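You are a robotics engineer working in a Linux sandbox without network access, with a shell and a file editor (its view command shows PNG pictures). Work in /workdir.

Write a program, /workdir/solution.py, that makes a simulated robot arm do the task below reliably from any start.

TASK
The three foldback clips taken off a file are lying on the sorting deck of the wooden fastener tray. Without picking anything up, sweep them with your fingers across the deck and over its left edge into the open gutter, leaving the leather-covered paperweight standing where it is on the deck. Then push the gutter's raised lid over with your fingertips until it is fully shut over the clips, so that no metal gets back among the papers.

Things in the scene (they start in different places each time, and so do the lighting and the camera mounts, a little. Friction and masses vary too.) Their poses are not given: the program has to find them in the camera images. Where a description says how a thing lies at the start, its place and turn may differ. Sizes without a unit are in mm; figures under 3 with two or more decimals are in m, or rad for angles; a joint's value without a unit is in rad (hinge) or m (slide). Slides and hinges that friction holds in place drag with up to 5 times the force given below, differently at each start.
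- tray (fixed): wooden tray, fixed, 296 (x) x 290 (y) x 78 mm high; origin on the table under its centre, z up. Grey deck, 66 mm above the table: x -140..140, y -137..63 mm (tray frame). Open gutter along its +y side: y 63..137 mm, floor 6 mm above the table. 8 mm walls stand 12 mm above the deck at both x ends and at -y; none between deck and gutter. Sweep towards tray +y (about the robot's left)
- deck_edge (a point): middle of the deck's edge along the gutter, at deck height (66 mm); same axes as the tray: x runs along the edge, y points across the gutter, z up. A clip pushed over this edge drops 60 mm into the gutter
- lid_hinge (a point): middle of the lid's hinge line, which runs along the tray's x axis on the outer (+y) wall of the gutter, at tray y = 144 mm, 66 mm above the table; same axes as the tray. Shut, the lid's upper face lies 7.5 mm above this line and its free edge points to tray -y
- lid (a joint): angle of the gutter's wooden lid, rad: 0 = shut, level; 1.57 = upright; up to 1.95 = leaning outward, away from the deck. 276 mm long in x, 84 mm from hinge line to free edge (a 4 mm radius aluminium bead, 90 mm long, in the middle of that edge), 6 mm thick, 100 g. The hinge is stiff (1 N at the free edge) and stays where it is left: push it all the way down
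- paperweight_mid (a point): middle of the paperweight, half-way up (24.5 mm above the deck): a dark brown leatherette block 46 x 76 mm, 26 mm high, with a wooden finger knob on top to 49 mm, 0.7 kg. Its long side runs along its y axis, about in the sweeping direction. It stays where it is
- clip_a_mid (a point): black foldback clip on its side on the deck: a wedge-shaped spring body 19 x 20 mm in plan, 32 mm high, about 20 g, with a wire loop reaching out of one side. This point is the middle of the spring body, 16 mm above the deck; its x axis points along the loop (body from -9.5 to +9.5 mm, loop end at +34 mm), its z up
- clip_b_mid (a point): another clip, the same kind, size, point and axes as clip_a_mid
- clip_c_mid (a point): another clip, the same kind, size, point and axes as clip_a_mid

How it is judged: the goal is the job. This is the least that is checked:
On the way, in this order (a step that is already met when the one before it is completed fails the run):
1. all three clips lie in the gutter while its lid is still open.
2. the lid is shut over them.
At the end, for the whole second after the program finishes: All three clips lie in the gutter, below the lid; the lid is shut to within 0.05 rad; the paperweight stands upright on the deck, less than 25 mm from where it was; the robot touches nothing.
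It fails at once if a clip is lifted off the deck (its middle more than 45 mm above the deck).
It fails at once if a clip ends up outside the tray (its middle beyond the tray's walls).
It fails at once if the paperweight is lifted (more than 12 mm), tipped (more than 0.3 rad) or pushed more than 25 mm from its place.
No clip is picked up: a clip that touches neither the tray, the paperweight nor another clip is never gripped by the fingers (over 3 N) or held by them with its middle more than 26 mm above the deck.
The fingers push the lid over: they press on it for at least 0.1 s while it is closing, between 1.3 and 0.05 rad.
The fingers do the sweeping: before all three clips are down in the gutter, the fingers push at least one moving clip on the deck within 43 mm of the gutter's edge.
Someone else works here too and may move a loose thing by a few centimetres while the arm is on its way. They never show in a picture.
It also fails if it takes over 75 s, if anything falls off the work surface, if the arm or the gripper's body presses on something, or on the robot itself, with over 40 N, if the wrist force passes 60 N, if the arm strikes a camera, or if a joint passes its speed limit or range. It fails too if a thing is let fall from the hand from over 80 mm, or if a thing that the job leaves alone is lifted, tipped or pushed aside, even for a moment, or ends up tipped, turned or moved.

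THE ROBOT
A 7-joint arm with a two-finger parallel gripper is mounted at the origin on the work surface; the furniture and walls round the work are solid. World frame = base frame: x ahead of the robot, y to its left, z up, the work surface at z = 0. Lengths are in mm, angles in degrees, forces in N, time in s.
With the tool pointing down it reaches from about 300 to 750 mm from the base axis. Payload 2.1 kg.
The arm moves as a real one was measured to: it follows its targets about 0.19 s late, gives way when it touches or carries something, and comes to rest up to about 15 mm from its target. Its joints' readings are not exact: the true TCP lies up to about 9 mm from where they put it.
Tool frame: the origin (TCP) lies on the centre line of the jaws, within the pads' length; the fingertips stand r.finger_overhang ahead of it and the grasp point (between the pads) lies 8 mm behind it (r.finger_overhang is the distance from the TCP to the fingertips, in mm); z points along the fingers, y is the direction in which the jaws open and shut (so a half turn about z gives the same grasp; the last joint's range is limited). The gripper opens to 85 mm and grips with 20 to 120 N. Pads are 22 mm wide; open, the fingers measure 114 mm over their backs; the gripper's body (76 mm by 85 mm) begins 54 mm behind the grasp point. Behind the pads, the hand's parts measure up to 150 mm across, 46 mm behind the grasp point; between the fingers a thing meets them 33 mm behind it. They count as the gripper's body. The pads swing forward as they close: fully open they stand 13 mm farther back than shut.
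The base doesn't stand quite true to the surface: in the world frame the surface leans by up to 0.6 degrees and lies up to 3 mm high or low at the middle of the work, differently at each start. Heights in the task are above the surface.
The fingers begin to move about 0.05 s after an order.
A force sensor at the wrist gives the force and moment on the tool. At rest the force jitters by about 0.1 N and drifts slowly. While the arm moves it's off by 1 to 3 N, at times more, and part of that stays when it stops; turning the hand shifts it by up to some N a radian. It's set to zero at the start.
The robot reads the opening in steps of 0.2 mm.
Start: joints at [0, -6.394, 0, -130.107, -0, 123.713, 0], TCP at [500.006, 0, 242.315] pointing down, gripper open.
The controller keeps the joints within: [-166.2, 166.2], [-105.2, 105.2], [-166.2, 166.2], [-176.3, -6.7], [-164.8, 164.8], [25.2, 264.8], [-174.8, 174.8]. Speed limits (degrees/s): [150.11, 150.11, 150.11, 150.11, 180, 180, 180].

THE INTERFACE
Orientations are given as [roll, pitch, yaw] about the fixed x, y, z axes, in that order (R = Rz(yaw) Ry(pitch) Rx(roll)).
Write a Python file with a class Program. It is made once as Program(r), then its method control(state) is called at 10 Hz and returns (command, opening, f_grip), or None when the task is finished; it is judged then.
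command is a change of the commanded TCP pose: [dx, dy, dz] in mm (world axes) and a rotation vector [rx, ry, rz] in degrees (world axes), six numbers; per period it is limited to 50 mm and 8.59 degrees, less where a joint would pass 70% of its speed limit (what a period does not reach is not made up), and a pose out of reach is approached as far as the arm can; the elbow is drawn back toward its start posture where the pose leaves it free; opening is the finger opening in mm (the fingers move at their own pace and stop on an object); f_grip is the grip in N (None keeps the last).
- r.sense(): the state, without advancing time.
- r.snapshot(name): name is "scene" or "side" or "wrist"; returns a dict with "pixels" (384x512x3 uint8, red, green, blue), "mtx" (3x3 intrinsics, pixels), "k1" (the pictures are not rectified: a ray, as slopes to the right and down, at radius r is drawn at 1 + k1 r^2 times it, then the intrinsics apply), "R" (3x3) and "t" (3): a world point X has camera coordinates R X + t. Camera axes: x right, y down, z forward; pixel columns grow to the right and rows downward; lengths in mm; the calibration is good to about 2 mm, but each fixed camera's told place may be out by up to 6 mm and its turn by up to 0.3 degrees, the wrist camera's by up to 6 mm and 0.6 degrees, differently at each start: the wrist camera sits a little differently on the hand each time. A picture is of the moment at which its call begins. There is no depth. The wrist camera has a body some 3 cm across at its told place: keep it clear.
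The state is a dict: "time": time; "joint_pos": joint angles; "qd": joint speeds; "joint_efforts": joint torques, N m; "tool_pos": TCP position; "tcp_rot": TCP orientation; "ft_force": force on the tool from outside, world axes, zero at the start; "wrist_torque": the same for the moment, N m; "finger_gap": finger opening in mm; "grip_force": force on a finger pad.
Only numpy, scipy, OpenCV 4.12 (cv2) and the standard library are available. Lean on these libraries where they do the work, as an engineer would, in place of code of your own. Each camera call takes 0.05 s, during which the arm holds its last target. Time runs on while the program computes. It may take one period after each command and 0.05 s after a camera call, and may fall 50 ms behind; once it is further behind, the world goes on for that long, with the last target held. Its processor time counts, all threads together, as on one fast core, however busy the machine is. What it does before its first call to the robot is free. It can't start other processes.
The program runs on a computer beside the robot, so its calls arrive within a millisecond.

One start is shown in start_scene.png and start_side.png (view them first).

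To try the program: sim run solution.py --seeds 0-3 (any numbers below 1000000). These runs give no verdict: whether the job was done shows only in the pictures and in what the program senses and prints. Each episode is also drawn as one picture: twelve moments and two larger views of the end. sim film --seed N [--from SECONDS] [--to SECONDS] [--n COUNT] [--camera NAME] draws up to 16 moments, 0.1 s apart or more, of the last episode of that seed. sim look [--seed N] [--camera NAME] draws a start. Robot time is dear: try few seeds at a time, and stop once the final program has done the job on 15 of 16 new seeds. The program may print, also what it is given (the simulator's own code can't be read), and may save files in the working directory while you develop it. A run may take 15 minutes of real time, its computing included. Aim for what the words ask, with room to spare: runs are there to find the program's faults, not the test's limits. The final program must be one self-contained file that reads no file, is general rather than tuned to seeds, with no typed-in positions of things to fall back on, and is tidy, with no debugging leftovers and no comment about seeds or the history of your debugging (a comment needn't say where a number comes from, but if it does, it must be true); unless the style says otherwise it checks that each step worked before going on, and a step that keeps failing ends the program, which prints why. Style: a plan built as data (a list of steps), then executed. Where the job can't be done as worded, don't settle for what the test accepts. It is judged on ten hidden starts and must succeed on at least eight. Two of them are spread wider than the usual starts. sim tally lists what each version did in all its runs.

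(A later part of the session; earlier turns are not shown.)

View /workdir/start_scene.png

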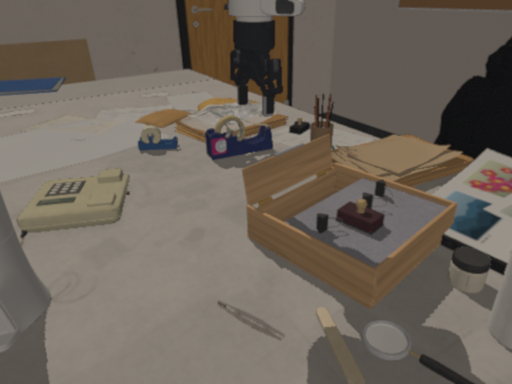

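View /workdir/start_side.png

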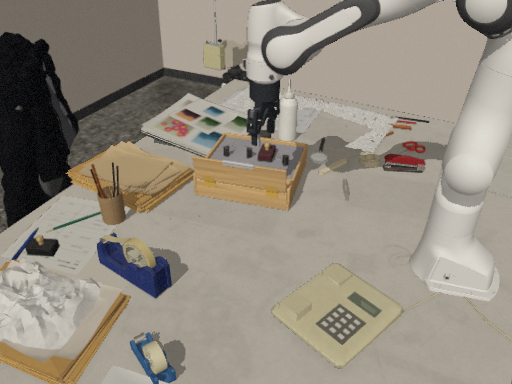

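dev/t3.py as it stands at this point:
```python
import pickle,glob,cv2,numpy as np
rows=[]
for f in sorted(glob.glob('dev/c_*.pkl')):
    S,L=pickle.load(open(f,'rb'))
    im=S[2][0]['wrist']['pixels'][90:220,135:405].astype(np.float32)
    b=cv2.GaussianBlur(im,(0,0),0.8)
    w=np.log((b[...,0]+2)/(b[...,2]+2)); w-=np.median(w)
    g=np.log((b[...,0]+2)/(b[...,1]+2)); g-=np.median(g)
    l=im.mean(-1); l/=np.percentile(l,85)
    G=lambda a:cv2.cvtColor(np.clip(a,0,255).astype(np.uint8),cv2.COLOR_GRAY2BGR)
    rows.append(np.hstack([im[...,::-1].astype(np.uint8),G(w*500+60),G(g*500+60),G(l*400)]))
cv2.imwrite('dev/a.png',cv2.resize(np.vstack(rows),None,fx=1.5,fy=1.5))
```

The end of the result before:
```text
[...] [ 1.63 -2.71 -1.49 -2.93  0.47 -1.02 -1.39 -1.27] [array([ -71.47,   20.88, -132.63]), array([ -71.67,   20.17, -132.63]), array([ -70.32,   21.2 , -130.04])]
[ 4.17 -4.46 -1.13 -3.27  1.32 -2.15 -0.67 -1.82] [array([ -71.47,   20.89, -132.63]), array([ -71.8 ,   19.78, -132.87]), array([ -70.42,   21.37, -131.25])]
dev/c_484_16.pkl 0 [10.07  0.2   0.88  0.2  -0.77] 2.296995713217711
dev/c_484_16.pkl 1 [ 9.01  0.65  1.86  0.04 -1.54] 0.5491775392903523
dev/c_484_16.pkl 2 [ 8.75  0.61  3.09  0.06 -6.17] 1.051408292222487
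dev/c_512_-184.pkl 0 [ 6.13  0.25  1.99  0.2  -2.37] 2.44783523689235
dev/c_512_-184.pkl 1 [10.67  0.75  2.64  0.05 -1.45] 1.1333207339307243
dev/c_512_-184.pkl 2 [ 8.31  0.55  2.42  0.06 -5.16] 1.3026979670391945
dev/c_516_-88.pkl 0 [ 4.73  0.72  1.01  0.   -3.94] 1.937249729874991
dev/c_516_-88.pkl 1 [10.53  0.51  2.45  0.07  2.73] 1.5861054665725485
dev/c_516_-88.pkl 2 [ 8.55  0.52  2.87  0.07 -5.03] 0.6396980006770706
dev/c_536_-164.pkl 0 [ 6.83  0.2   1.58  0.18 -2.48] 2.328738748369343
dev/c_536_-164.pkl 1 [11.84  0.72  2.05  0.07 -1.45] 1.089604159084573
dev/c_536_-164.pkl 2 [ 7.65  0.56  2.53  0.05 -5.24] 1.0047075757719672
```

```bash
cd /workdir; cat > solution.py <<'E'
"""Sweep three foldback clips into the tray's gutter, then push the gutter's lid shut.

The job is the list PLAN at the end of this file. Each step has an action, a check and a number
of tries; Program works through the list. Actions and checks are generators that yield one arm
command per control period. Lengths are in mm, angles in rad, and positions in the tray's frame
unless said otherwise.
"""
import itertools
from dataclasses import dataclass
from typing import Callable

import cv2
import numpy as np
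from numpy.linalg import inv, norm
from scipy.optimize import least_squares
from scipy.spatial.transform import Rotation

# The tray and what is on it.
DECK_Z, RIM_Z, WALL = 66.0, 78.0, 8.0
DECK_X, DECK_BACK, DECK_EDGE, GUTTER_END = 140.0, -137.0, 63.0, 137.0
GUTTER_FLOOR = 6.0
HINGE_Y, LID_FACE, LID_LENGTH, LID_WIDEST = 144.0, 7.5, 84.0, 1.95
CLIPS, CLIP_HEIGHT, CLIP_RADIUS, LOOP_REACH = 3, 32.0, 12.0, 34.0
WEIGHT_SIZE, WEIGHT_HEIGHT, KNOB_RADIUS = (46.0, 76.0), 26.0, 12.0

# The hand. The fingers stand a little apart, so that a pushed clip nests between them.
GAP, GRIP = 12.0, 20.0
PAD_HALF = 11.0                     # half the fingers' size along the sweep
FINGERS_HALF = GAP / 2 + 14.5       # half their size across it
KNUCKLES_HALF = 32.0                # the same, at the height of the paperweight's knob

# Motion. Heights are those of the fingertips.
PERIOD, ARM_LAG = 0.1, 0.28
SURVEY = (0.0, -50.0, 228.0)        # from here the wrist camera sees the deck and the gutter
HOVER_Z = DECK_Z + 62.0             # above everything on the deck
OVER_LID_Z = 180.0
SKIM = 5.0                          # fingertips above the deck while sweeping
SWEEP_END = DECK_EDGE + 10.0
PRESS_X, PRESS_RADIUS = -25.0, 62.0  # where the fingertips bear on the lid
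TRAVEL_SPEED, NEAR_SPEED, SWEEP_SPEED, LID_SPEED, FEEL_SPEED = 220.0, 80.0, 55.0, 45.0, 14.0
TOUCH_FORCE, SHUT_FORCE, BLOCKED_FORCE = 3.5, 15.0, 28.0
LAST_TRY_TIME = 66.0                # no try is begun later than this


class Setback(Exception):
    """A step did not do what it should; the message says how."""


# ---------------------------------------------------------------------------------- geometry

def pose(position=(0, 0, 0), rotvec=(0, 0, 0)):
    matrix = np.eye(4)
    matrix[:3, :3] = Rotation.from_rotvec(rotvec).as_matrix()
    matrix[:3, 3] = position
    return matrix


def apply(matrix, points):
    return np.asarray(points, float) @ matrix[:3, :3].T + matrix[:3, 3]


def attitude(state):
    return Rotation.from_euler("xyz", state["tcp_rot"], degrees=True)


def plan_axes(heading):
    """Rows: the directions across and along a heading, which is measured from tray +y."""
    c, s = np.cos(heading), np.sin(heading)
    return np.array([[c, s], [-s, c]])


def box_distance(points, low, high):
    """Signed distance of plan points from an upright rectangle, negative inside."""
    out = np.maximum(np.subtract(low, points), np.subtract(points, high))
    return norm(np.maximum(out, 0), axis=-1) + np.minimum(out.max(-1), 0)


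def lid_point(angle, radius):
    """(y, z) of the point of the lid's upper face at this radius from the hinge."""
    c, s = np.cos(angle), np.sin(angle)
    return HINGE_Y - radius * c + LID_FACE * s, DECK_Z + radius * s + LID_FACE * c


# ------------------------------------------------------------------------------------ vision

def sample(image, pixels):
    """The image's values at these pixel positions, NaN outside it."""
    pixels = pixels.astype(np.float32)
    return cv2.remap(image, pixels[..., 0], pixels[..., 1], cv2.INTER_LINEAR,
                     borderMode=cv2.BORDER_CONSTANT, borderValue=(np.nan,) * 4)


def disc(diameter):
    return cv2.getStructuringElement(cv2.MORPH_ELLIPSE, (diameter, diameter))


class Picture:
    """A snapshot as colour ratios, which shadows hardly change, and as brightness."""

    def __init__(self, snapshot):
        rgb = cv2.GaussianBlur(snapshot["pixels"].astype(np.float32), (0, 0), 0.7)
        red, green, blue = cv2.split(np.log(rgb + 2))
        self.warmth, self.redness, self.light = red - blue, red - green, green
        self.intrinsics, self.k1 = np.array(snapshot["mtx"]), snapshot["k1"]
        self.from_world = np.eye(4)
        self.from_world[:3, :3], self.from_world[:3, 3] = snapshot["R"], snapshot["t"]

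    def project(self, to_camera, points):
        seen = apply(to_camera, points)
        slope = seen[..., :2] / np.maximum(seen[..., 2:], 1)
        r2 = np.minimum((slope ** 2).sum(-1, keepdims=True), 2.0)
        return slope * (1 + self.k1 * r2) * np.diag(self.intrinsics)[:2] + self.intrinsics[:2, 2]

    def blank_hand(self, tool_to_camera, gap):
        """Mark the pixels that the gripper covers as unknown."""
        hand = np.zeros(self.warmth.shape, np.uint8)
        boxes = [((-14, 14), (gap / 2 - 7, gap / 2 + 19), (-40, 15)),
                 ((-20, 20), (0, gap / 2 + 34), (-70, -27)),
                 ((-24, 24), (0, 78), (-100, -55))]
        for box, side in itertools.product(boxes, (-1, 1)):
            corners = np.array(list(itertools.product(*box))) * (1, side, 1)
            outline = cv2.convexHull(self.project(tool_to_camera, corners).astype(np.int32))
            cv2.fillConvexPoly(hand, outline, 1)
        for layer in (self.warmth, self.redness, self.light):
            layer[hand > 0] = np.nan


def search_tray(pictures):
    """Rough world pose of the tray: the best match of a grey deck framed by wood."""
    cell, half = 4.0, 55
    xs, ys = np.arange(50, 1050, cell), np.arange(-600, 600, cell)
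    plane = np.stack(np.broadcast_arrays(xs, ys[:, None], (DECK_Z + RIM_Z) / 2), -1)
    wood = np.zeros(plane.shape[:2], np.float32)
    for picture in pictures:
        excess = picture.warmth - np.nanmedian(picture.warmth)
        level = np.clip(2 * excess / np.nanpercentile(excess, 97) - 1, -1, 1)
        wood += np.nan_to_num(sample(level, picture.project(picture.from_world, plane)), nan=-0.3)

    offsets = np.stack(np.meshgrid(*[np.arange(-half, half + 1) * cell] * 2), -1)
    matches = []
    for yaw in np.radians(np.arange(-45, 46, 3)):
        local = offsets @ plan_axes(yaw).T
        deck = box_distance(local, (-DECK_X, DECK_BACK), (DECK_X, DECK_EDGE))
        gutter = box_distance(local, (-DECK_X, DECK_EDGE), (DECK_X, GUTTER_END)) < 0
        parts = [(1.0, abs(deck - 4) < 6), (0.5, gutter), (-1.0, abs(deck + 12) < 10),
                 (-0.5, deck < -22)]
        template = sum(weight * part / part.sum() for weight, part in parts).astype(np.float32)
        _, score, _, (i, j) = cv2.minMaxLoc(cv2.matchTemplate(wood, template, cv2.TM_CCORR))
        matches.append((score, xs[i + half], ys[j + half], yaw))
    _, x, y, yaw = max(matches)
    return pose((x, y, 0), (0, 0, yaw))


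def tray_outline(eye):
    """Points on the wood's outlines as seen from eye, and for each the direction of the wood."""
    outer_back, outer_x = DECK_BACK - WALL, DECK_X + WALL
    along_x = [(DECK_EDGE, DECK_Z, 1),
               (DECK_BACK, DECK_Z if eye[1] > DECK_BACK else RIM_Z, -1),
               (outer_back, RIM_Z if eye[1] > outer_back else 0, 1)]
    lines = [((6 - DECK_X, y, z), (DECK_X - 6, y, z), (0, way, 0)) for y, z, way in along_x]
    for side in (-1, 1):
        along_y = [(DECK_X, DECK_EDGE, DECK_Z if side * eye[0] < DECK_X else RIM_Z, side),
                   (outer_x, GUTTER_END, RIM_Z if side * eye[0] < outer_x else 0, -side)]
        lines += [((side * x, DECK_BACK + 6, z), (side * x, end - 6, z), (way, 0, 0))
                  for x, end, z, way in along_y]
    return (np.vstack([np.linspace(start, end, 30) for start, end, _ in lines]),
            np.repeat([way for _, _, way in lines], 30, axis=0))


def match_outline(picture, to_camera, reach):
    """Outline points, the wood's edge found within reach pixels of each, and that edge's normal."""
    points, ways = tray_outline(inv(to_camera)[:3, 3])
    pixels = picture.project(to_camera, points)
    tangents = picture.project(to_camera, points + np.cross(ways, (0, 0, 1))) - pixels
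    normals = tangents[:, ::-1] * (-1, 1) / norm(tangents, axis=1, keepdims=True)
    to_wood = picture.project(to_camera, points + ways) - pixels
    normals *= np.sign((to_wood * normals).sum(1, keepdims=True))
    steps = np.arange(-reach, reach + 0.1, 0.25)
    profiles = sample(picture.warmth, pixels[:, None] + steps[:, None] * normals[:, None])
    rise = np.nan_to_num(profiles[:, 8:] - profiles[:, :-8])
    found = (rise.max(1) > 0.15) & np.isfinite(profiles[:, len(steps) // 2])
    edges = pixels + steps[rise.argmax(1) + 4, None] * normals
    return points[found], edges[found], normals[found]


def fit_tray(pictures, tray, mount=None):
    """Refine the tray's world pose on wrist pictures; return it, the mount and the points fitted.

    The mount is the camera's true pose relative to its told one. If none is given it is fitted
    too, which takes pictures with the hand turned different ways.
    """
    if mount is None:
        spread = np.array([50, 50, 6, 0.012, 0.012, 0.2, 3, 3, 3, 0.006, 0.006, 0.006])
    else:
        spread = np.array([4, 4, 2, 0.004, 0.004, 0.015])

    def unpack(p):
        return tray @ pose(p[:3], p[3:6]), pose(p[6:9], p[9:]) if mount is None else mount

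    def cameras(p):
        new_tray, new_mount = unpack(p)
        return [new_mount @ picture.from_world @ new_tray for picture in pictures]

    def misfit(p, matches):
        return np.concatenate([((picture.project(camera, points) - edges) * normals).sum(1)
                               for picture, camera, (points, edges, normals)
                               in zip(pictures, cameras(p), matches)])

    def residuals(p, matches, scale):
        error = misfit(p, matches) / scale
        return np.r_[0.5 * scale * np.sign(error) * np.sqrt(np.log1p(error ** 2)), p / spread]

    p = np.zeros(len(spread))
    for reach in (20, 8, 4):
        matches = [match_outline(picture, camera, reach)
                   for picture, camera in zip(pictures, cameras(p))]
        p = least_squares(residuals, p, x_scale=spread, max_nfev=12, args=(matches, reach / 4)).x
    return *unpack(p), int((abs(misfit(p, matches)) < 1.5).sum())


@dataclass
class Clip:
    centre: np.ndarray
    loop: np.ndarray    # unit vector along the wire loop


@dataclass
class Paperweight:
    centre: np.ndarray
    heading: float

    def outline(self):
        corners = np.array([(-1, -1), (1, -1), (1, 1), (-1, 1), (-1, -1)]) * WEIGHT_SIZE / 2
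        sides = np.linspace(corners[:-1], corners[1:], 16).reshape(-1, 2)
        return self.centre + sides @ plan_axes(self.heading)

    def distance(self, points):
        half = np.array(WEIGHT_SIZE) / 2
        return box_distance((points - self.centre) @ plan_axes(self.heading).T, -half, half)


class TrayView:
    """A wrist picture read as plans of the tray, 1 mm to the cell."""

    GRID = np.stack(np.meshgrid(np.arange(-150.0, 151), np.arange(-150.0, 151)), -1)

    def __init__(self, picture, to_camera):
        self.picture, self.to_camera = picture, to_camera
        self.eye = inv(to_camera)[:3, 3]
        self.deck = box_distance(self.GRID, (-DECK_X, DECK_BACK), (DECK_X, DECK_EDGE)) < 0
        warmth, redness = self.slice_at(DECK_Z, picture.warmth, picture.redness)
        self.deck_warmth = np.nanmedian(warmth[self.deck])
        self.deck_redness = np.nanmedian(redness[self.deck])

    def slice_at(self, height, *layers):
        plane = np.dstack([self.GRID, np.full(self.GRID.shape[:2], height)])
        pixels = self.picture.project(self.to_camera, plane)
        return [sample(layer, pixels) for layer in layers]

    def y_at_deck_level(self, height):
        """Where the line of sight through each cell of a slice passes the deck's level."""
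        scale = (self.eye[2] - DECK_Z) / (self.eye[2] - height)
        return self.eye[1] + (self.GRID[..., 1] - self.eye[1]) * scale

    def blobs(self, mask):
        """Centres of the clip-sized patches of a mask, the fullest first."""
        solid = cv2.morphologyEx(mask.astype(np.uint8), cv2.MORPH_CLOSE, disc(3))
        solid = cv2.morphologyEx(solid, cv2.MORPH_OPEN, disc(7)).astype(np.float32)
        centres = []
        while True:
            _, peak, _, (i, j) = cv2.minMaxLoc(cv2.GaussianBlur(solid, (0, 0), 6))
            if peak < 0.42:
                return centres
            near = (norm(self.GRID - self.GRID[j, i], axis=-1) < 18) & (solid > 0)
            centres.append(self.GRID[near].mean(0))
            solid[near] = 0

    def deck_clips(self):
        """A clip's top is dark and a little warmer than the deck; its sides are black."""
        height = DECK_Z + CLIP_HEIGHT / 2
        warmth, light = self.slice_at(height, self.picture.warmth, self.picture.light)
        warmth -= self.deck_warmth
        grey = (abs(warmth) < 0.3) & (abs(self.GRID[..., 0]) < DECK_X)
        grey &= (self.GRID[..., 1] > DECK_BACK) & (self.y_at_deck_level(height) < DECK_EDGE)
        levels = np.where(grey, 128 + 400 * warmth, 128).astype(np.uint8)
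        warmth = np.where(grey, warmth - (cv2.medianBlur(levels, 51) - 127.5) / 400, 0)
        light = np.nan_to_num(light)
        darkness = cv2.morphologyEx(light, cv2.MORPH_BLACKHAT, np.ones((41, 41), np.uint8))
        body = grey & (((warmth > 0.035) & (darkness > 0.35)) | (darkness > 1.55))

        wire = cv2.GaussianBlur(np.clip(warmth, 0, 0.12).astype(np.float32), (0, 0), 1.5)
        angles = np.radians(np.arange(0, 360, 3))
        ways = np.c_[np.cos(angles), np.sin(angles)]
        rays = ways[:, None] * np.arange(17, LOOP_REACH - 1)[:, None] - self.GRID[0, 0]
        return [Clip(centre, ways[np.nan_to_num(sample(wire, rays + centre)).mean(1).argmax()])
                for centre in self.blobs(body)]

    def gutter_count(self):
        """How many clips show against the gutter's wood."""
        height = GUTTER_FLOOR + CLIP_HEIGHT / 2
        warmth, = self.slice_at(height, self.picture.warmth)
        opening = self.y_at_deck_level(height)
        inside = (abs(self.GRID[..., 0]) < DECK_X) & (opening > DECK_EDGE) & (opening < GUTTER_END - 3)
        return len(self.blobs(inside & (warmth - self.deck_warmth < 0.3)))

    def leather(self):
        """Plan points that look dark red at both the paperweight's foot and its top."""
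        mask = self.deck.copy()
        for height in (DECK_Z + 3, DECK_Z + WEIGHT_HEIGHT - 2):
            warmth, redness = self.slice_at(height, self.picture.warmth, self.picture.redness)
            redness -= self.deck_redness
            mask &= (redness > 0.2) & (redness > 0.7 * (warmth - self.deck_warmth))
        return self.GRID[cv2.morphologyEx(mask.astype(np.uint8), cv2.MORPH_OPEN, disc(5)) > 0]

    def paperweight(self):
        points = self.leather().astype(np.float32)
        if len(points) < 0.4 * np.prod(WEIGHT_SIZE):
            raise Setback("the paperweight is not to be seen on the deck")
        centre, (width, length), turn = cv2.minAreaRect(points)
        return Paperweight(np.array(centre), np.radians(turn if length > width else turn - 90))


# ---------------------------------------------------------------------------- sweep planning

@dataclass
class Stroke:
    """A straight push; start and end are plan positions of the fingertips."""
    clip: Clip
    heading: float
    start: np.ndarray
    end: np.ndarray
    from_wall: bool     # the fingers come down on the back wall rather than on the deck
    cost: float = 0.0


def candidate_strokes(clip):
    """Strokes through a clip, at different headings, side offsets and run-ups."""
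    for heading, offset in itertools.product(np.radians(np.arange(-40, 41, 4)),
                                             (0, -3, 3, -6, 6, -10, 10, -14, 14)):
        across, along = plan_axes(heading)
        aim = clip.centre + offset * across
        end = aim + along * (SWEEP_END - aim[1]) / along[1]
        base = 6 * abs(heading) + 0.25 * abs(offset) + 0.03 * offset ** 2
        for run_up in (32, 42, 54):
            yield Stroke(clip, heading, aim - run_up * along, end, False, base)
        run_up = (aim[1] - (DECK_BACK - WALL)) / along[1]
        yield Stroke(clip, heading, aim - run_up * along, end, True, base + 8)


def stroke_risk(stroke, clips, weight):
    """Cost of a stroke's tight spots; infinite if the hand would hit something."""
    axes = plan_axes(stroke.heading)
    length = norm(stroke.end - stroke.start)

    def clearance(points, half_width, travel):
        local = (points - stroke.start) @ axes.T
        return box_distance(local, (-half_width, -PAD_HALF), (half_width, travel + PAD_HALF)).min()

    def shortfall(room, wanted):
        return max(wanted - room, 0) ** 2

    corners = np.array(list(itertools.product((-1, 1), repeat=2))) * (FINGERS_HALF, PAD_HALF) @ axes
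    to_walls = DECK_X - abs(np.r_[corners + stroke.start, corners + stroke.end][:, 0]).max()
    if not stroke.from_wall:
        to_walls = min(to_walls, (corners + stroke.start)[:, 1].min() - DECK_BACK)
    if to_walls < 3:
        return np.inf
    to_weight = min(clearance(weight.outline(), FINGERS_HALF, length),
                    clearance(weight.centre, KNUCKLES_HALF, length) - KNOB_RADIUS)
    if to_weight < 2:
        return np.inf
    risk = 0.15 * shortfall(to_walls, 9) + 0.12 * shortfall(to_weight, 13)

    for clip in clips:
        wire = clip.centre + np.outer((16, 25, LOOP_REACH), clip.loop)
        to_body = clearance(clip.centre, FINGERS_HALF, 0) - CLIP_RADIUS
        if to_body < 2:
            return np.inf
        risk += 0.15 * shortfall(min(to_body, clearance(wire, FINGERS_HALF, 0)), 9)
        if clip is stroke.clip:
            # A loop that meets a finger end-on swings its clip out of the way.
            across, along = axes @ (wire[-1] - stroke.start)
            if clip.loop @ axes[1] < -0.5 and GAP / 2 - 3 < abs(across) < FINGERS_HALF:
                risk += 4
            risk += 0.02 * shortfall(to_body, 25)
        else:
            risk += 0.03 * shortfall(clearance(clip.centre, FINGERS_HALF, length) - CLIP_RADIUS, 8)
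    return risk


def best_stroke(targets, clips, weight):
    strokes = sorted((s for clip in targets for s in candidate_strokes(clip)), key=lambda s: s.cost)
    best, least = None, np.inf
    for stroke in strokes:
        if stroke.cost >= least:
            break
        cost = stroke.cost + stroke_risk(stroke, clips, weight)
        if cost < least:
            best, least = stroke, cost
    if best is None:
        raise Setback("there is no room for the fingers to reach a clip")
    return best


# --------------------------------------------------------------------------------------- arm

class Arm:
    """Follows world-frame targets, trimming out the arm's sag and friction as it goes."""

    def __init__(self, state):
        self.update(state)
        self.target, self.aim = self.position, self.attitude
        self.trail = [(self.time - PERIOD, self.target, self.aim)]
        self.opening = GAP

    def update(self, state):
        self.time, self.force = state["time"], np.array(state["ft_force"])
        self.position, self.attitude = np.array(state["tool_pos"]), attitude(state)

    def command(self, target, aim, trim=(1, 1, 1), nudge=(0, 0, 0)):
        """One period's command. trim switches the feedback on or off for each world axis."""
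        times, targets, aims = zip(*self.trail)
        due = self.time - ARM_LAG
        expected = np.array([np.interp(due, times, axis) for axis in np.transpose(targets)])
        shift = 0.25 * np.clip(expected - self.position, -5, 5) * trim
        turn = (aim * self.aim.inv()).as_rotvec(degrees=True)
        if (aim * aims[0].inv()).magnitude() < 0.02:
            turn += 0.15 * np.clip((aim * self.attitude.inv()).as_rotvec(degrees=True), -1, 1)
        step = np.r_[target - self.target + shift + nudge, turn]
        self.target, self.aim = target, aim
        self.trail = self.trail[-4:] + [(self.time, target, aim)]
        return step, self.opening, GRIP

    def follow(self, waypoints, speed, aim=None, limit=BLOCKED_FORCE):
        """Run along a polyline with a soft start and stop, turning to aim on the way."""
        path = np.vstack([self.target, waypoints])
        run = np.r_[0, np.cumsum(norm(np.diff(path, axis=0), axis=1))]
        first = self.aim
        turn = np.zeros(3) if aim is None else (aim * first.inv()).as_rotvec()
        cruise = max(int(np.ceil(max(run[-1] / speed, norm(turn) / 1.2) / PERIOD)), 1)
        pace = np.convolve(np.ones(cruise), np.ones(4 if speed > NEAR_SPEED else 3))
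        for share in np.cumsum(pace) / pace.sum():
            if norm(self.force) > limit:
                raise Setback(f"the hand met {norm(self.force):.0f} N")
            target = np.array([np.interp(share * run[-1], run, axis) for axis in path.T])
            yield self.command(target, Rotation.from_rotvec(share * turn) * first)

    def settle(self, tolerance, longest=1.2):
        """Hold the target until the hand rests near it."""
        for _ in range(round(longest / PERIOD)):
            before = self.position
            yield self.command(self.target, self.aim)
            if norm(self.position - self.target) < tolerance and norm(self.position - before) < 0.8:
                return

    def feel_down(self, force, lowest, unloaded):
        """Creep down until the upward force exceeds unloaded by force; return the height there."""
        while self.force[2] - unloaded < force:
            if self.position[2] < lowest or self.target[2] < lowest - 40:
                raise Setback("the fingers felt nothing where a surface should be")
            yield self.command(self.target - (0, 0, FEEL_SPEED * PERIOD), self.aim, trim=(1, 1, 0))
        return self.position[2]

    def ease_off(self, rise):
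        """Rise from a surface, first taking up the slack that friction leaves in the arm."""
        target = np.r_[self.target[:2], self.position[2] + rise]
        yield self.command(target, self.aim, trim=(1, 1, 0), nudge=(0, 0, 6))
        for _ in range(3):
            yield self.command(target, self.aim, trim=(1, 1, 0))


# --------------------------------------------------------------------------------------- job

class Job:
    """What is known about the scene, and the actions and checks that the plan is made of."""

    def __init__(self, robot):
        self.robot = robot
        state = robot.sense()
        self.arm = Arm(state)
        told = Picture(robot.snapshot("wrist")).from_world
        self.tool_to_camera = told @ pose(state["tool_pos"], attitude(state).as_rotvec())
        self.tray = self.mount = None
        self.height_error = None    # felt height of the tray minus its height by sight
        self.clips, self.in_gutter, self.weight = [], 0, None
        self.lid_height = None

    # Helpers.

    def world(self, x, y, z):
        """The TCP position that puts the fingertips at a point of the tray's frame."""
        lift = self.robot.finger_overhang + (self.height_error or 0.0)
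        return apply(self.tray, (x, y, z)) + (0, 0, lift)

    def fingertips(self):
        return apply(inv(self.tray), self.arm.position - self.world(0, 0, 0) + self.tray[:3, 3])

    def facing(self, heading):
        """Hand pointing down, jaws across the heading, wrist camera ahead."""
        yaw = np.arctan2(self.tray[1, 0], self.tray[0, 0]) + heading - np.pi / 2
        return Rotation.from_euler("xyz", (np.pi, 0, yaw))

    def wrist_picture(self):
        gap = self.robot.sense()["finger_gap"]
        picture = Picture(self.robot.snapshot("wrist"))
        mount = np.eye(4) if self.mount is None else self.mount
        picture.blank_hand(mount @ self.tool_to_camera, gap)
        return picture

    def look(self):
        picture = self.wrist_picture()
        return TrayView(picture, self.mount @ picture.from_world @ self.tray)

    def go_to_survey(self):
        self.arm.opening = GAP
        yield from self.arm.follow([self.world(*SURVEY)], TRAVEL_SPEED, self.facing(0))
        yield from self.arm.settle(8)

    def survey(self):
        """Look over the whole tray."""
        yield from self.go_to_survey()
        view = self.look()
        self.clips, self.in_gutter = view.deck_clips(), view.gutter_count()
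        self.weight = view.paperweight()

    def withdraw(self, height=HOVER_Z):
        """Rise straight up to a height, if below it."""
        x, y, z = self.fingertips()
        if z < height:
            yield from self.arm.follow([self.world(x, y, height)], 150.0, limit=np.inf)

    def watch_paperweight(self, view):
        if (self.weight.distance(view.leather()) > 7).sum() > 60:
            raise Setback("the paperweight is no longer where it was seen")

    def recheck(self, stroke):
        """Look again from close by; return the stroke's clip and all the clips in sight."""
        picture = self.wrist_picture()
        self.tray, _, _ = fit_tray([picture], self.tray, self.mount)
        view = TrayView(picture, self.mount @ picture.from_world @ self.tray)
        self.watch_paperweight(view)
        clips = view.deck_clips()
        clip = min(clips, key=lambda c: norm(c.centre - stroke.clip.centre), default=None)
        if clip is None or norm(clip.centre - stroke.clip.centre) > 10:
            raise Setback("the clip is no longer where it was seen")
        return clip, clips

    def land(self, stroke):
        """Feel for the surface at the stroke's start and lift just clear of it."""
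        level = RIM_Z if stroke.from_wall else DECK_Z
        doubt = 12.0 if self.height_error is None else 7.0
        yield from self.arm.follow([self.world(*stroke.start, level + doubt + 3)], NEAR_SPEED)
        yield from self.arm.settle(3, longest=0.6)
        expected = self.world(*stroke.start, level)[2]
        felt = yield from self.arm.feel_down(TOUCH_FORCE, expected - doubt, self.arm.force[2])
        if felt > expected + doubt:
            raise Setback("the fingers came down on something")
        self.height_error = (self.height_error or 0.0) + felt - expected
        yield from self.arm.ease_off(SKIM)
        yield from self.arm.settle(2.5, longest=0.8)

    # Actions.

    def locate_tray(self):
        """Find the tray, then look from above with the hand turned, which calibrates the camera."""
        first = self.wrist_picture()
        self.tray = search_tray([first, Picture(self.robot.snapshot("scene"))])
        yield from self.go_to_survey()
        yield from self.arm.settle(2, longest=0.6)
        self.tray, self.mount, fitted = fit_tray([first, self.wrist_picture()], self.tray)
        if fitted < 140:
            self.mount = None
            raise Setback("the tray's outline does not fit the pictures")

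    def sweep_clip(self, wanted):
        """Sweep the handiest clip over the edge, unless enough are down already."""
        if len(self.clips) <= CLIPS - wanted:
            return
        stroke = best_stroke(self.clips, self.clips, self.weight)
        yield from self.arm.follow([self.world(*stroke.start, HOVER_Z)], TRAVEL_SPEED,
                                   self.facing(stroke.heading))
        yield from self.arm.settle(5)
        clip, clips = self.recheck(stroke)
        stroke = best_stroke([clip], clips, self.weight)
        yield from self.arm.follow([self.world(*stroke.start, HOVER_Z)], NEAR_SPEED,
                                   self.facing(stroke.heading))
        yield from self.land(stroke)
        self.watch_paperweight(self.look())

        path = [(*stroke.end, DECK_Z + SKIM)]
        if stroke.from_wall:
            along = plan_axes(stroke.heading)[1]
            off_wall = WALL + PAD_HALF + FINGERS_HALF * abs(along[0]) + 4
            step_down = stroke.start + along * off_wall / along[1]
            path = [(*step_down, RIM_Z + SKIM), (*(step_down + 8 * along), DECK_Z + SKIM)] + path
        push = self.arm.follow([self.world(*point) for point in path], SWEEP_SPEED)
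        for period, command in enumerate(push):
            yield command
            if period % 5 == 4 and self.fingertips()[1] < DECK_EDGE - 60:
                self.watch_paperweight(self.look())
        yield from self.arm.settle(4, longest=0.6)

        # Spreading the fingers frees a loop that has slid in between them.
        self.arm.opening = GAP + 6
        yield from self.arm.settle(0, longest=0.3)

    def shut_lid(self):
        """Reach behind the lid, push it over along its arc and press it home."""
        def on_lid(angle):
            y, z = lid_point(angle, PRESS_RADIUS)
            return self.world(PRESS_X, y + PAD_HALF, z)

        behind = lid_point(LID_WIDEST, LID_LENGTH)[0] + PAD_HALF + 16
        reach_z = lid_point(np.pi / 2, PRESS_RADIUS)[1] - 4
        self.lid_height = None
        yield from self.arm.follow([self.world(PRESS_X, behind, OVER_LID_Z)], TRAVEL_SPEED,
                                   self.facing(0))
        yield from self.arm.settle(6)
        unloaded = self.arm.force[2]
        yield from self.arm.follow([self.world(PRESS_X, behind, reach_z)], NEAR_SPEED)
        yield from self.arm.follow([on_lid(a) for a in np.linspace(np.pi / 2, 0.15, 16)], LID_SPEED)
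        shut = on_lid(0)[2]
        felt = yield from self.arm.feel_down(SHUT_FORCE, shut - 10, unloaded)
        self.lid_height = felt - shut

    # Checks.

    def check_scene(self):
        yield from self.survey()
        if len(self.clips) + self.in_gutter < CLIPS:
            raise Setback(f"only {len(self.clips) + self.in_gutter} clips are in sight")

    def check_swept(self, wanted):
        yield from self.withdraw()
        yield from self.survey()
        if len(self.clips) > CLIPS - wanted:
            raise Setback(f"{len(self.clips)} clip(s) still on the deck")
        if wanted == CLIPS and self.in_gutter < CLIPS:
            raise Setback(f"the deck looks clear but {self.in_gutter} clip(s) show in the gutter")

    def check_shut(self):
        yield from self.withdraw()
        yield from self.survey()
        if self.lid_height > 3.5:
            raise Setback(f"the lid stopped {self.lid_height:.1f} mm short of shut")
        if self.clips or self.in_gutter:
            raise Setback("a clip still shows")


# -------------------------------------------------------------------------------------- plan

@dataclass(frozen=True)
class Step:
    name: str
    action: Callable
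    check: Callable
    args: tuple = ()
    tries: int = 2


PLAN = [
    Step("find the tray and its contents", Job.locate_tray, Job.check_scene),
    Step("sweep the first clip", Job.sweep_clip, Job.check_swept, args=(1,), tries=4),
    Step("sweep the second clip", Job.sweep_clip, Job.check_swept, args=(2,), tries=4),
    Step("sweep the third clip", Job.sweep_clip, Job.check_swept, args=(3,), tries=4),
    Step("shut the lid", Job.shut_lid, Job.check_shut),
]


class Program:
    def __init__(self, r):
        self.job = Job(r)
        self.commands = self.execute(PLAN)

    def control(self, state):
        self.job.arm.update(state)
        return next(self.commands, None)

    def execute(self, plan):
        for step in plan:
            reason = yield from self.attempt(step)
            if reason:
                print(f"Stopped: could not {step.name}: {reason}.")
                yield from self.job.withdraw(OVER_LID_Z)
                return
        print("Done: the clips are in the gutter and the lid is shut.")

    def attempt(self, step):
        """Try a step until its check passes; return None, or why it was given up."""
        job, reason, interrupted = self.job, None, False
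        for _ in range(step.tries):
            if job.arm.time > LAST_TRY_TIME:
                return "time is running out"
            try:
                if interrupted and job.mount is not None:
                    yield from job.withdraw(OVER_LID_Z)
                    yield from job.survey()
                interrupted = True
                yield from step.action(job, *step.args)
                interrupted = False
                yield from step.check(job, *step.args)
                return None
            except Setback as setback:
                reason = str(setback)
                print(f"{job.arm.time:.1f} s, {step.name}: {reason}")
        return reason
E
cat > dev/t6.py <<'E'
import sys; sys.path.insert(0,'.')
from solution import *; import pickle,glob,time
np.set_printoptions(suppress=True,precision=1,linewidth=200)
def draw(snap,v,stroke=None):
    im=np.clip(snap['pixels'][...,::-1]*1.3,0,255).astype(np.uint8).copy()
    P=lambda xy,z:tuple(v.picture.project(v.to_camera,[*xy,z]).round().astype(int))
    cl=v.deck_clips()
    for c in cl: cv2.circle(im,P(c.centre,82),2,(0,255,0),-1); cv2.line(im,P(c.centre+20*c.loop,82),P(c.centre+40*c.loop,82),(0,255,255))
    try:
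        w=v.paperweight()
        for p in w.outline(): cv2.circle(im,P(p,90),0,(255,255,0),-1)
        t=time.time(); s=best_stroke(cl,cl,w); cv2.line(im,P(s.start,66),P(s.end,66),(0,0,255))
    except Setback as e: print(e)
    cv2.putText(im,'%d/%d'%(len(cl),v.gutter_count()),(5,20),0,.7,(0,0,255),2)
    return im
def sheet(A,name,n=4):
    A=A+[A[0]*0]*(-len(A)%n); cv2.imwrite(name,np.vstack([np.hstack(A[i:i+n]) for i in range(0,len(A),n)]))
if __name__=='__main__':
  A=[]
  for f in sorted(glob.glob('dev/c_*.pkl')):
    S,L=pickle.load(open(f,'rb'))
    P=[Picture(S[i][0]['wrist']) for i in (0,2,3)]; st=S[0][1]
    ttc=P[0].from_world@pose(st['tool_pos'],attitude(st).as_rotvec())
    for p,g in zip(P,(85,10,10)): p.blank_hand(ttc,g)
    t=time.time(); tr=search_tray([P[0],Picture(S[0][0]['scene'])]); tr,m,n=fit_tray(P[:2],tr); t1=time.time()
    v=TrayView(P[1],m@P[1].from_world@tr); cl=v.deck_clips(); w=v.paperweight(); t2=time.time()
    for c in cl:
        s=best_stroke([c],cl,w); print('   ',c.centre,np.degrees(s.heading).round(),s.start,s.from_wall,round(s.cost,1),round(stroke_risk(s,cl,w),1))
    t3=time.time()
    tr2,_,n2=fit_tray(P[2:],tr,m); v2=TrayView(P[2],m@P[2].from_world@tr2)
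    print(f,n,n2,w.centre,np.array([c.centre for c in v2.deck_clips()]).ravel(),(inv(tr)@tr2)[:3,3],'%.2f %.2f %.2f'%(t1-t,t2-t1,t3-t2))
    A+=[draw(S[2][0]['wrist'],v)[:280],draw(S[3][0]['wrist'],v2)[:280]]
  sheet(A,'dev/a.png')
E
python3 dev/t6.py
```

View /workdir/dev/a.png

```text
    [85.7 -1.8] -12.0 [ 74.5 -54.7] False 1.3 0.1
    [ 21.4 -36.7] 0.0 [ 21.4 -90.7] False 0.0 0.0
    [-22.9 -37.4] 0.0 [-22.9 -91.4] False 0.0 0.0
dev/c_484_16.pkl 292 125 [-92.5   2.1] [ 86.7  -3.2  20.6 -35.6 -24.1 -35.3] [-2.3  2.1  0.3] 0.13 0.05 0.02
    [-102.8  -21.6] 0.0 [-102.8  -75.6] False 0.0 0.0
    [96.6 -3.8] -8.0 [ 86.1 -56.8] False 1.9 0.0
    [ 40.7 -46.1] 0.0 [  40.7 -100.1] False 0.0 0.0
dev/c_512_-184.pkl 252 125 [-28.2 -61.3] [  96.4   -2.7 -103.7  -20.7   41.2  -44.5] [-1.9  2.8 -0.8] 0.12 0.04 0.02
    [ 83.3 -18.8] 0.0 [ 83.3 -72.8] False 0.0 0.0
    [ 41.9 -37.3] 0.0 [ 41.9 -91.3] False 0.0 0.0
    [-40.4 -53.9] -8.0 [ -42.  -108.2] False 3.4 0.3
dev/c_516_-88.pkl 285 121 [-87.5  -0.5] [ 84.4 -19.5  44.1 -36.9 -41.5 -52.9] [-2.2  2.7 -0.8] 0.11 0.04 0.03
    [102.5 -49.7] 0.0 [ 102.5 -103.7] False 0.0 0.0
    [ 40.2 -22.4] 8.0 [ 47.8 -75.9] False 0.8 0.0
    [-17.6 -31.9] 0.0 [-17.6 -85.9] False 0.0 0.0
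dev/c_536_-164.pkl 277 115 [-89.   8.] [103.2 -49.   40.5 -20.7 -17.3 -30.4] [-2.2  2.8 -0.8] 0.11 0.04 0.01
    [-99.3 -23.4] 0.0 [-99.3 -77.4] False 0.0 0.0
    [ 42.3 -26.4] -4.0 [ 32.6 -79.8] False 3.0 1.2
    [-50.1 -29.3] 0.0 [-50.1 -83.3] False 0.0 0.0
dev/c_544_-60.pkl 282 122 [92.7 -5.1] [-100.5  -22.5   44.3  -24.5  -52.3  -27.7] [-1.8  2.7 -0.8] 0.11 0.04 0.03
    [91.7  3. ] 0.0 [ 91.7 -51. ] False 0.0 0.1
    [-100.9  -22.9] 0.0 [-100.9  -76.9] False 0.0 0.0
    [-25.8 -33.8] -4.0 [-32.5 -87.5] False 1.4 0.0
dev/c_560_-108.pkl 282 123 [ 34.9 -25.8] [  92.     2.8 -100.6  -21.2  -25.6  -33.1] [-2.6  2.9 -0.6] 0.10 0.04 0.01
    [ 75.4 -19.3] 0.0 [ 75.4 -73.3] False 0.0 0.0
    [-86.9  -4.1] 0.0 [-86.9 -58.1] False 0.0 0.5
    [ 20.3 -26.6] 8.0 [ 30.8 -79.6] False 1.9 1.1
dev/c_560_24.pkl 260 121 [-28.1 -50.4] [ 76.7 -17.7 -86.2  -4.5  21.7 -24.5] [-2.7  2.6 -0.5] 0.12 0.04 0.02
Traceback (most recent call last):
  File "/workdir/dev/t6.py", line 28, in <module>
    s=best_stroke([c],cl,w); print('   ',c.centre,np.degrees(s.heading).round(),s.start,s.from_wall,round(s.cost,1),round(stroke_risk(s,cl,w),1))
  File "/workdir/solution.py", line 401, in best_stroke
    raise Setback("there is no room for the fingers to reach a clip")
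solution.Setback: there is no room for the fingers to reach a clip
```

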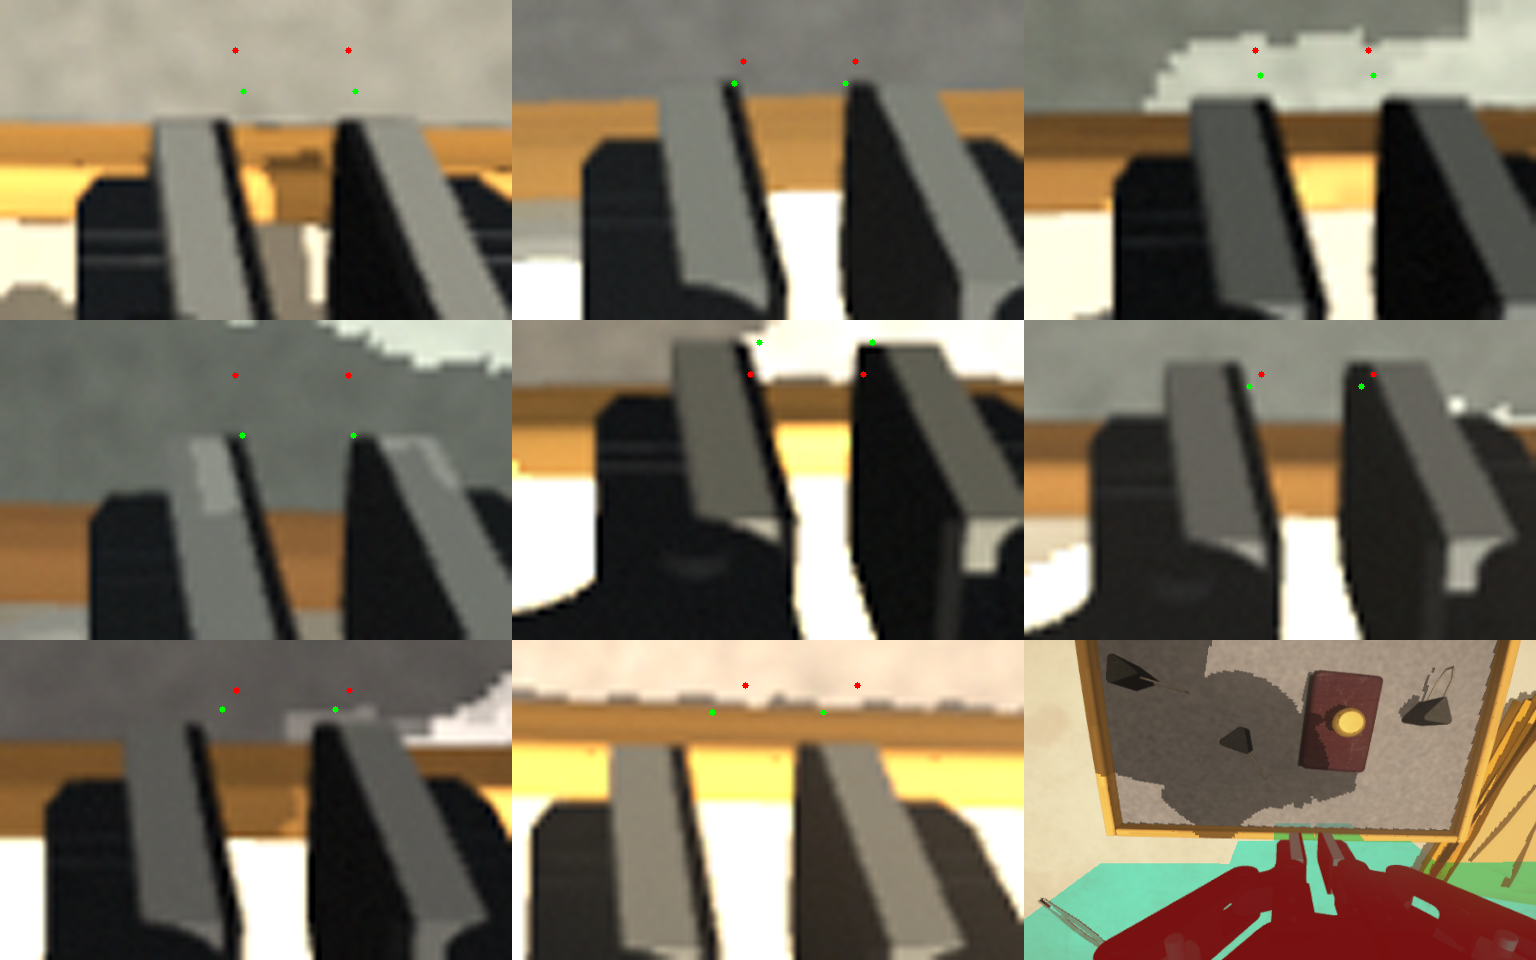

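```bash
cd /workdir; wc solution.py; sed -i 's/^    for c in cl:$/    for c in []:/' dev/t6.py; python3 dev/t6.py | tail -4
```

View /workdir/dev/a.png

```text
  706  3680 32305 solution.py
dev/c_544_-60.pkl 282 122 [92.7 -5.1] [-100.5  -22.5   44.3  -24.5  -52.3  -27.7] [-1.8  2.7 -0.8] 0.12 0.05 0.00
dev/c_560_-108.pkl 282 123 [ 34.9 -25.8] [  92.     2.8 -100.6  -21.2  -25.6  -33.1] [-2.6  2.9 -0.6] 0.12 0.04 0.00
dev/c_560_24.pkl 260 121 [-28.1 -50.4] [ 76.7 -17.7 -86.2  -4.5  21.7 -24.5] [-2.7  2.6 -0.5] 0.13 0.05 0.00
dev/c_584_96.pkl 243 110 [ 28.6 -37. ] [  98.2  -25.7 -119.5   -0.8] [-2.7  2.2 -0.1] 0.12 0.05 0.00
```

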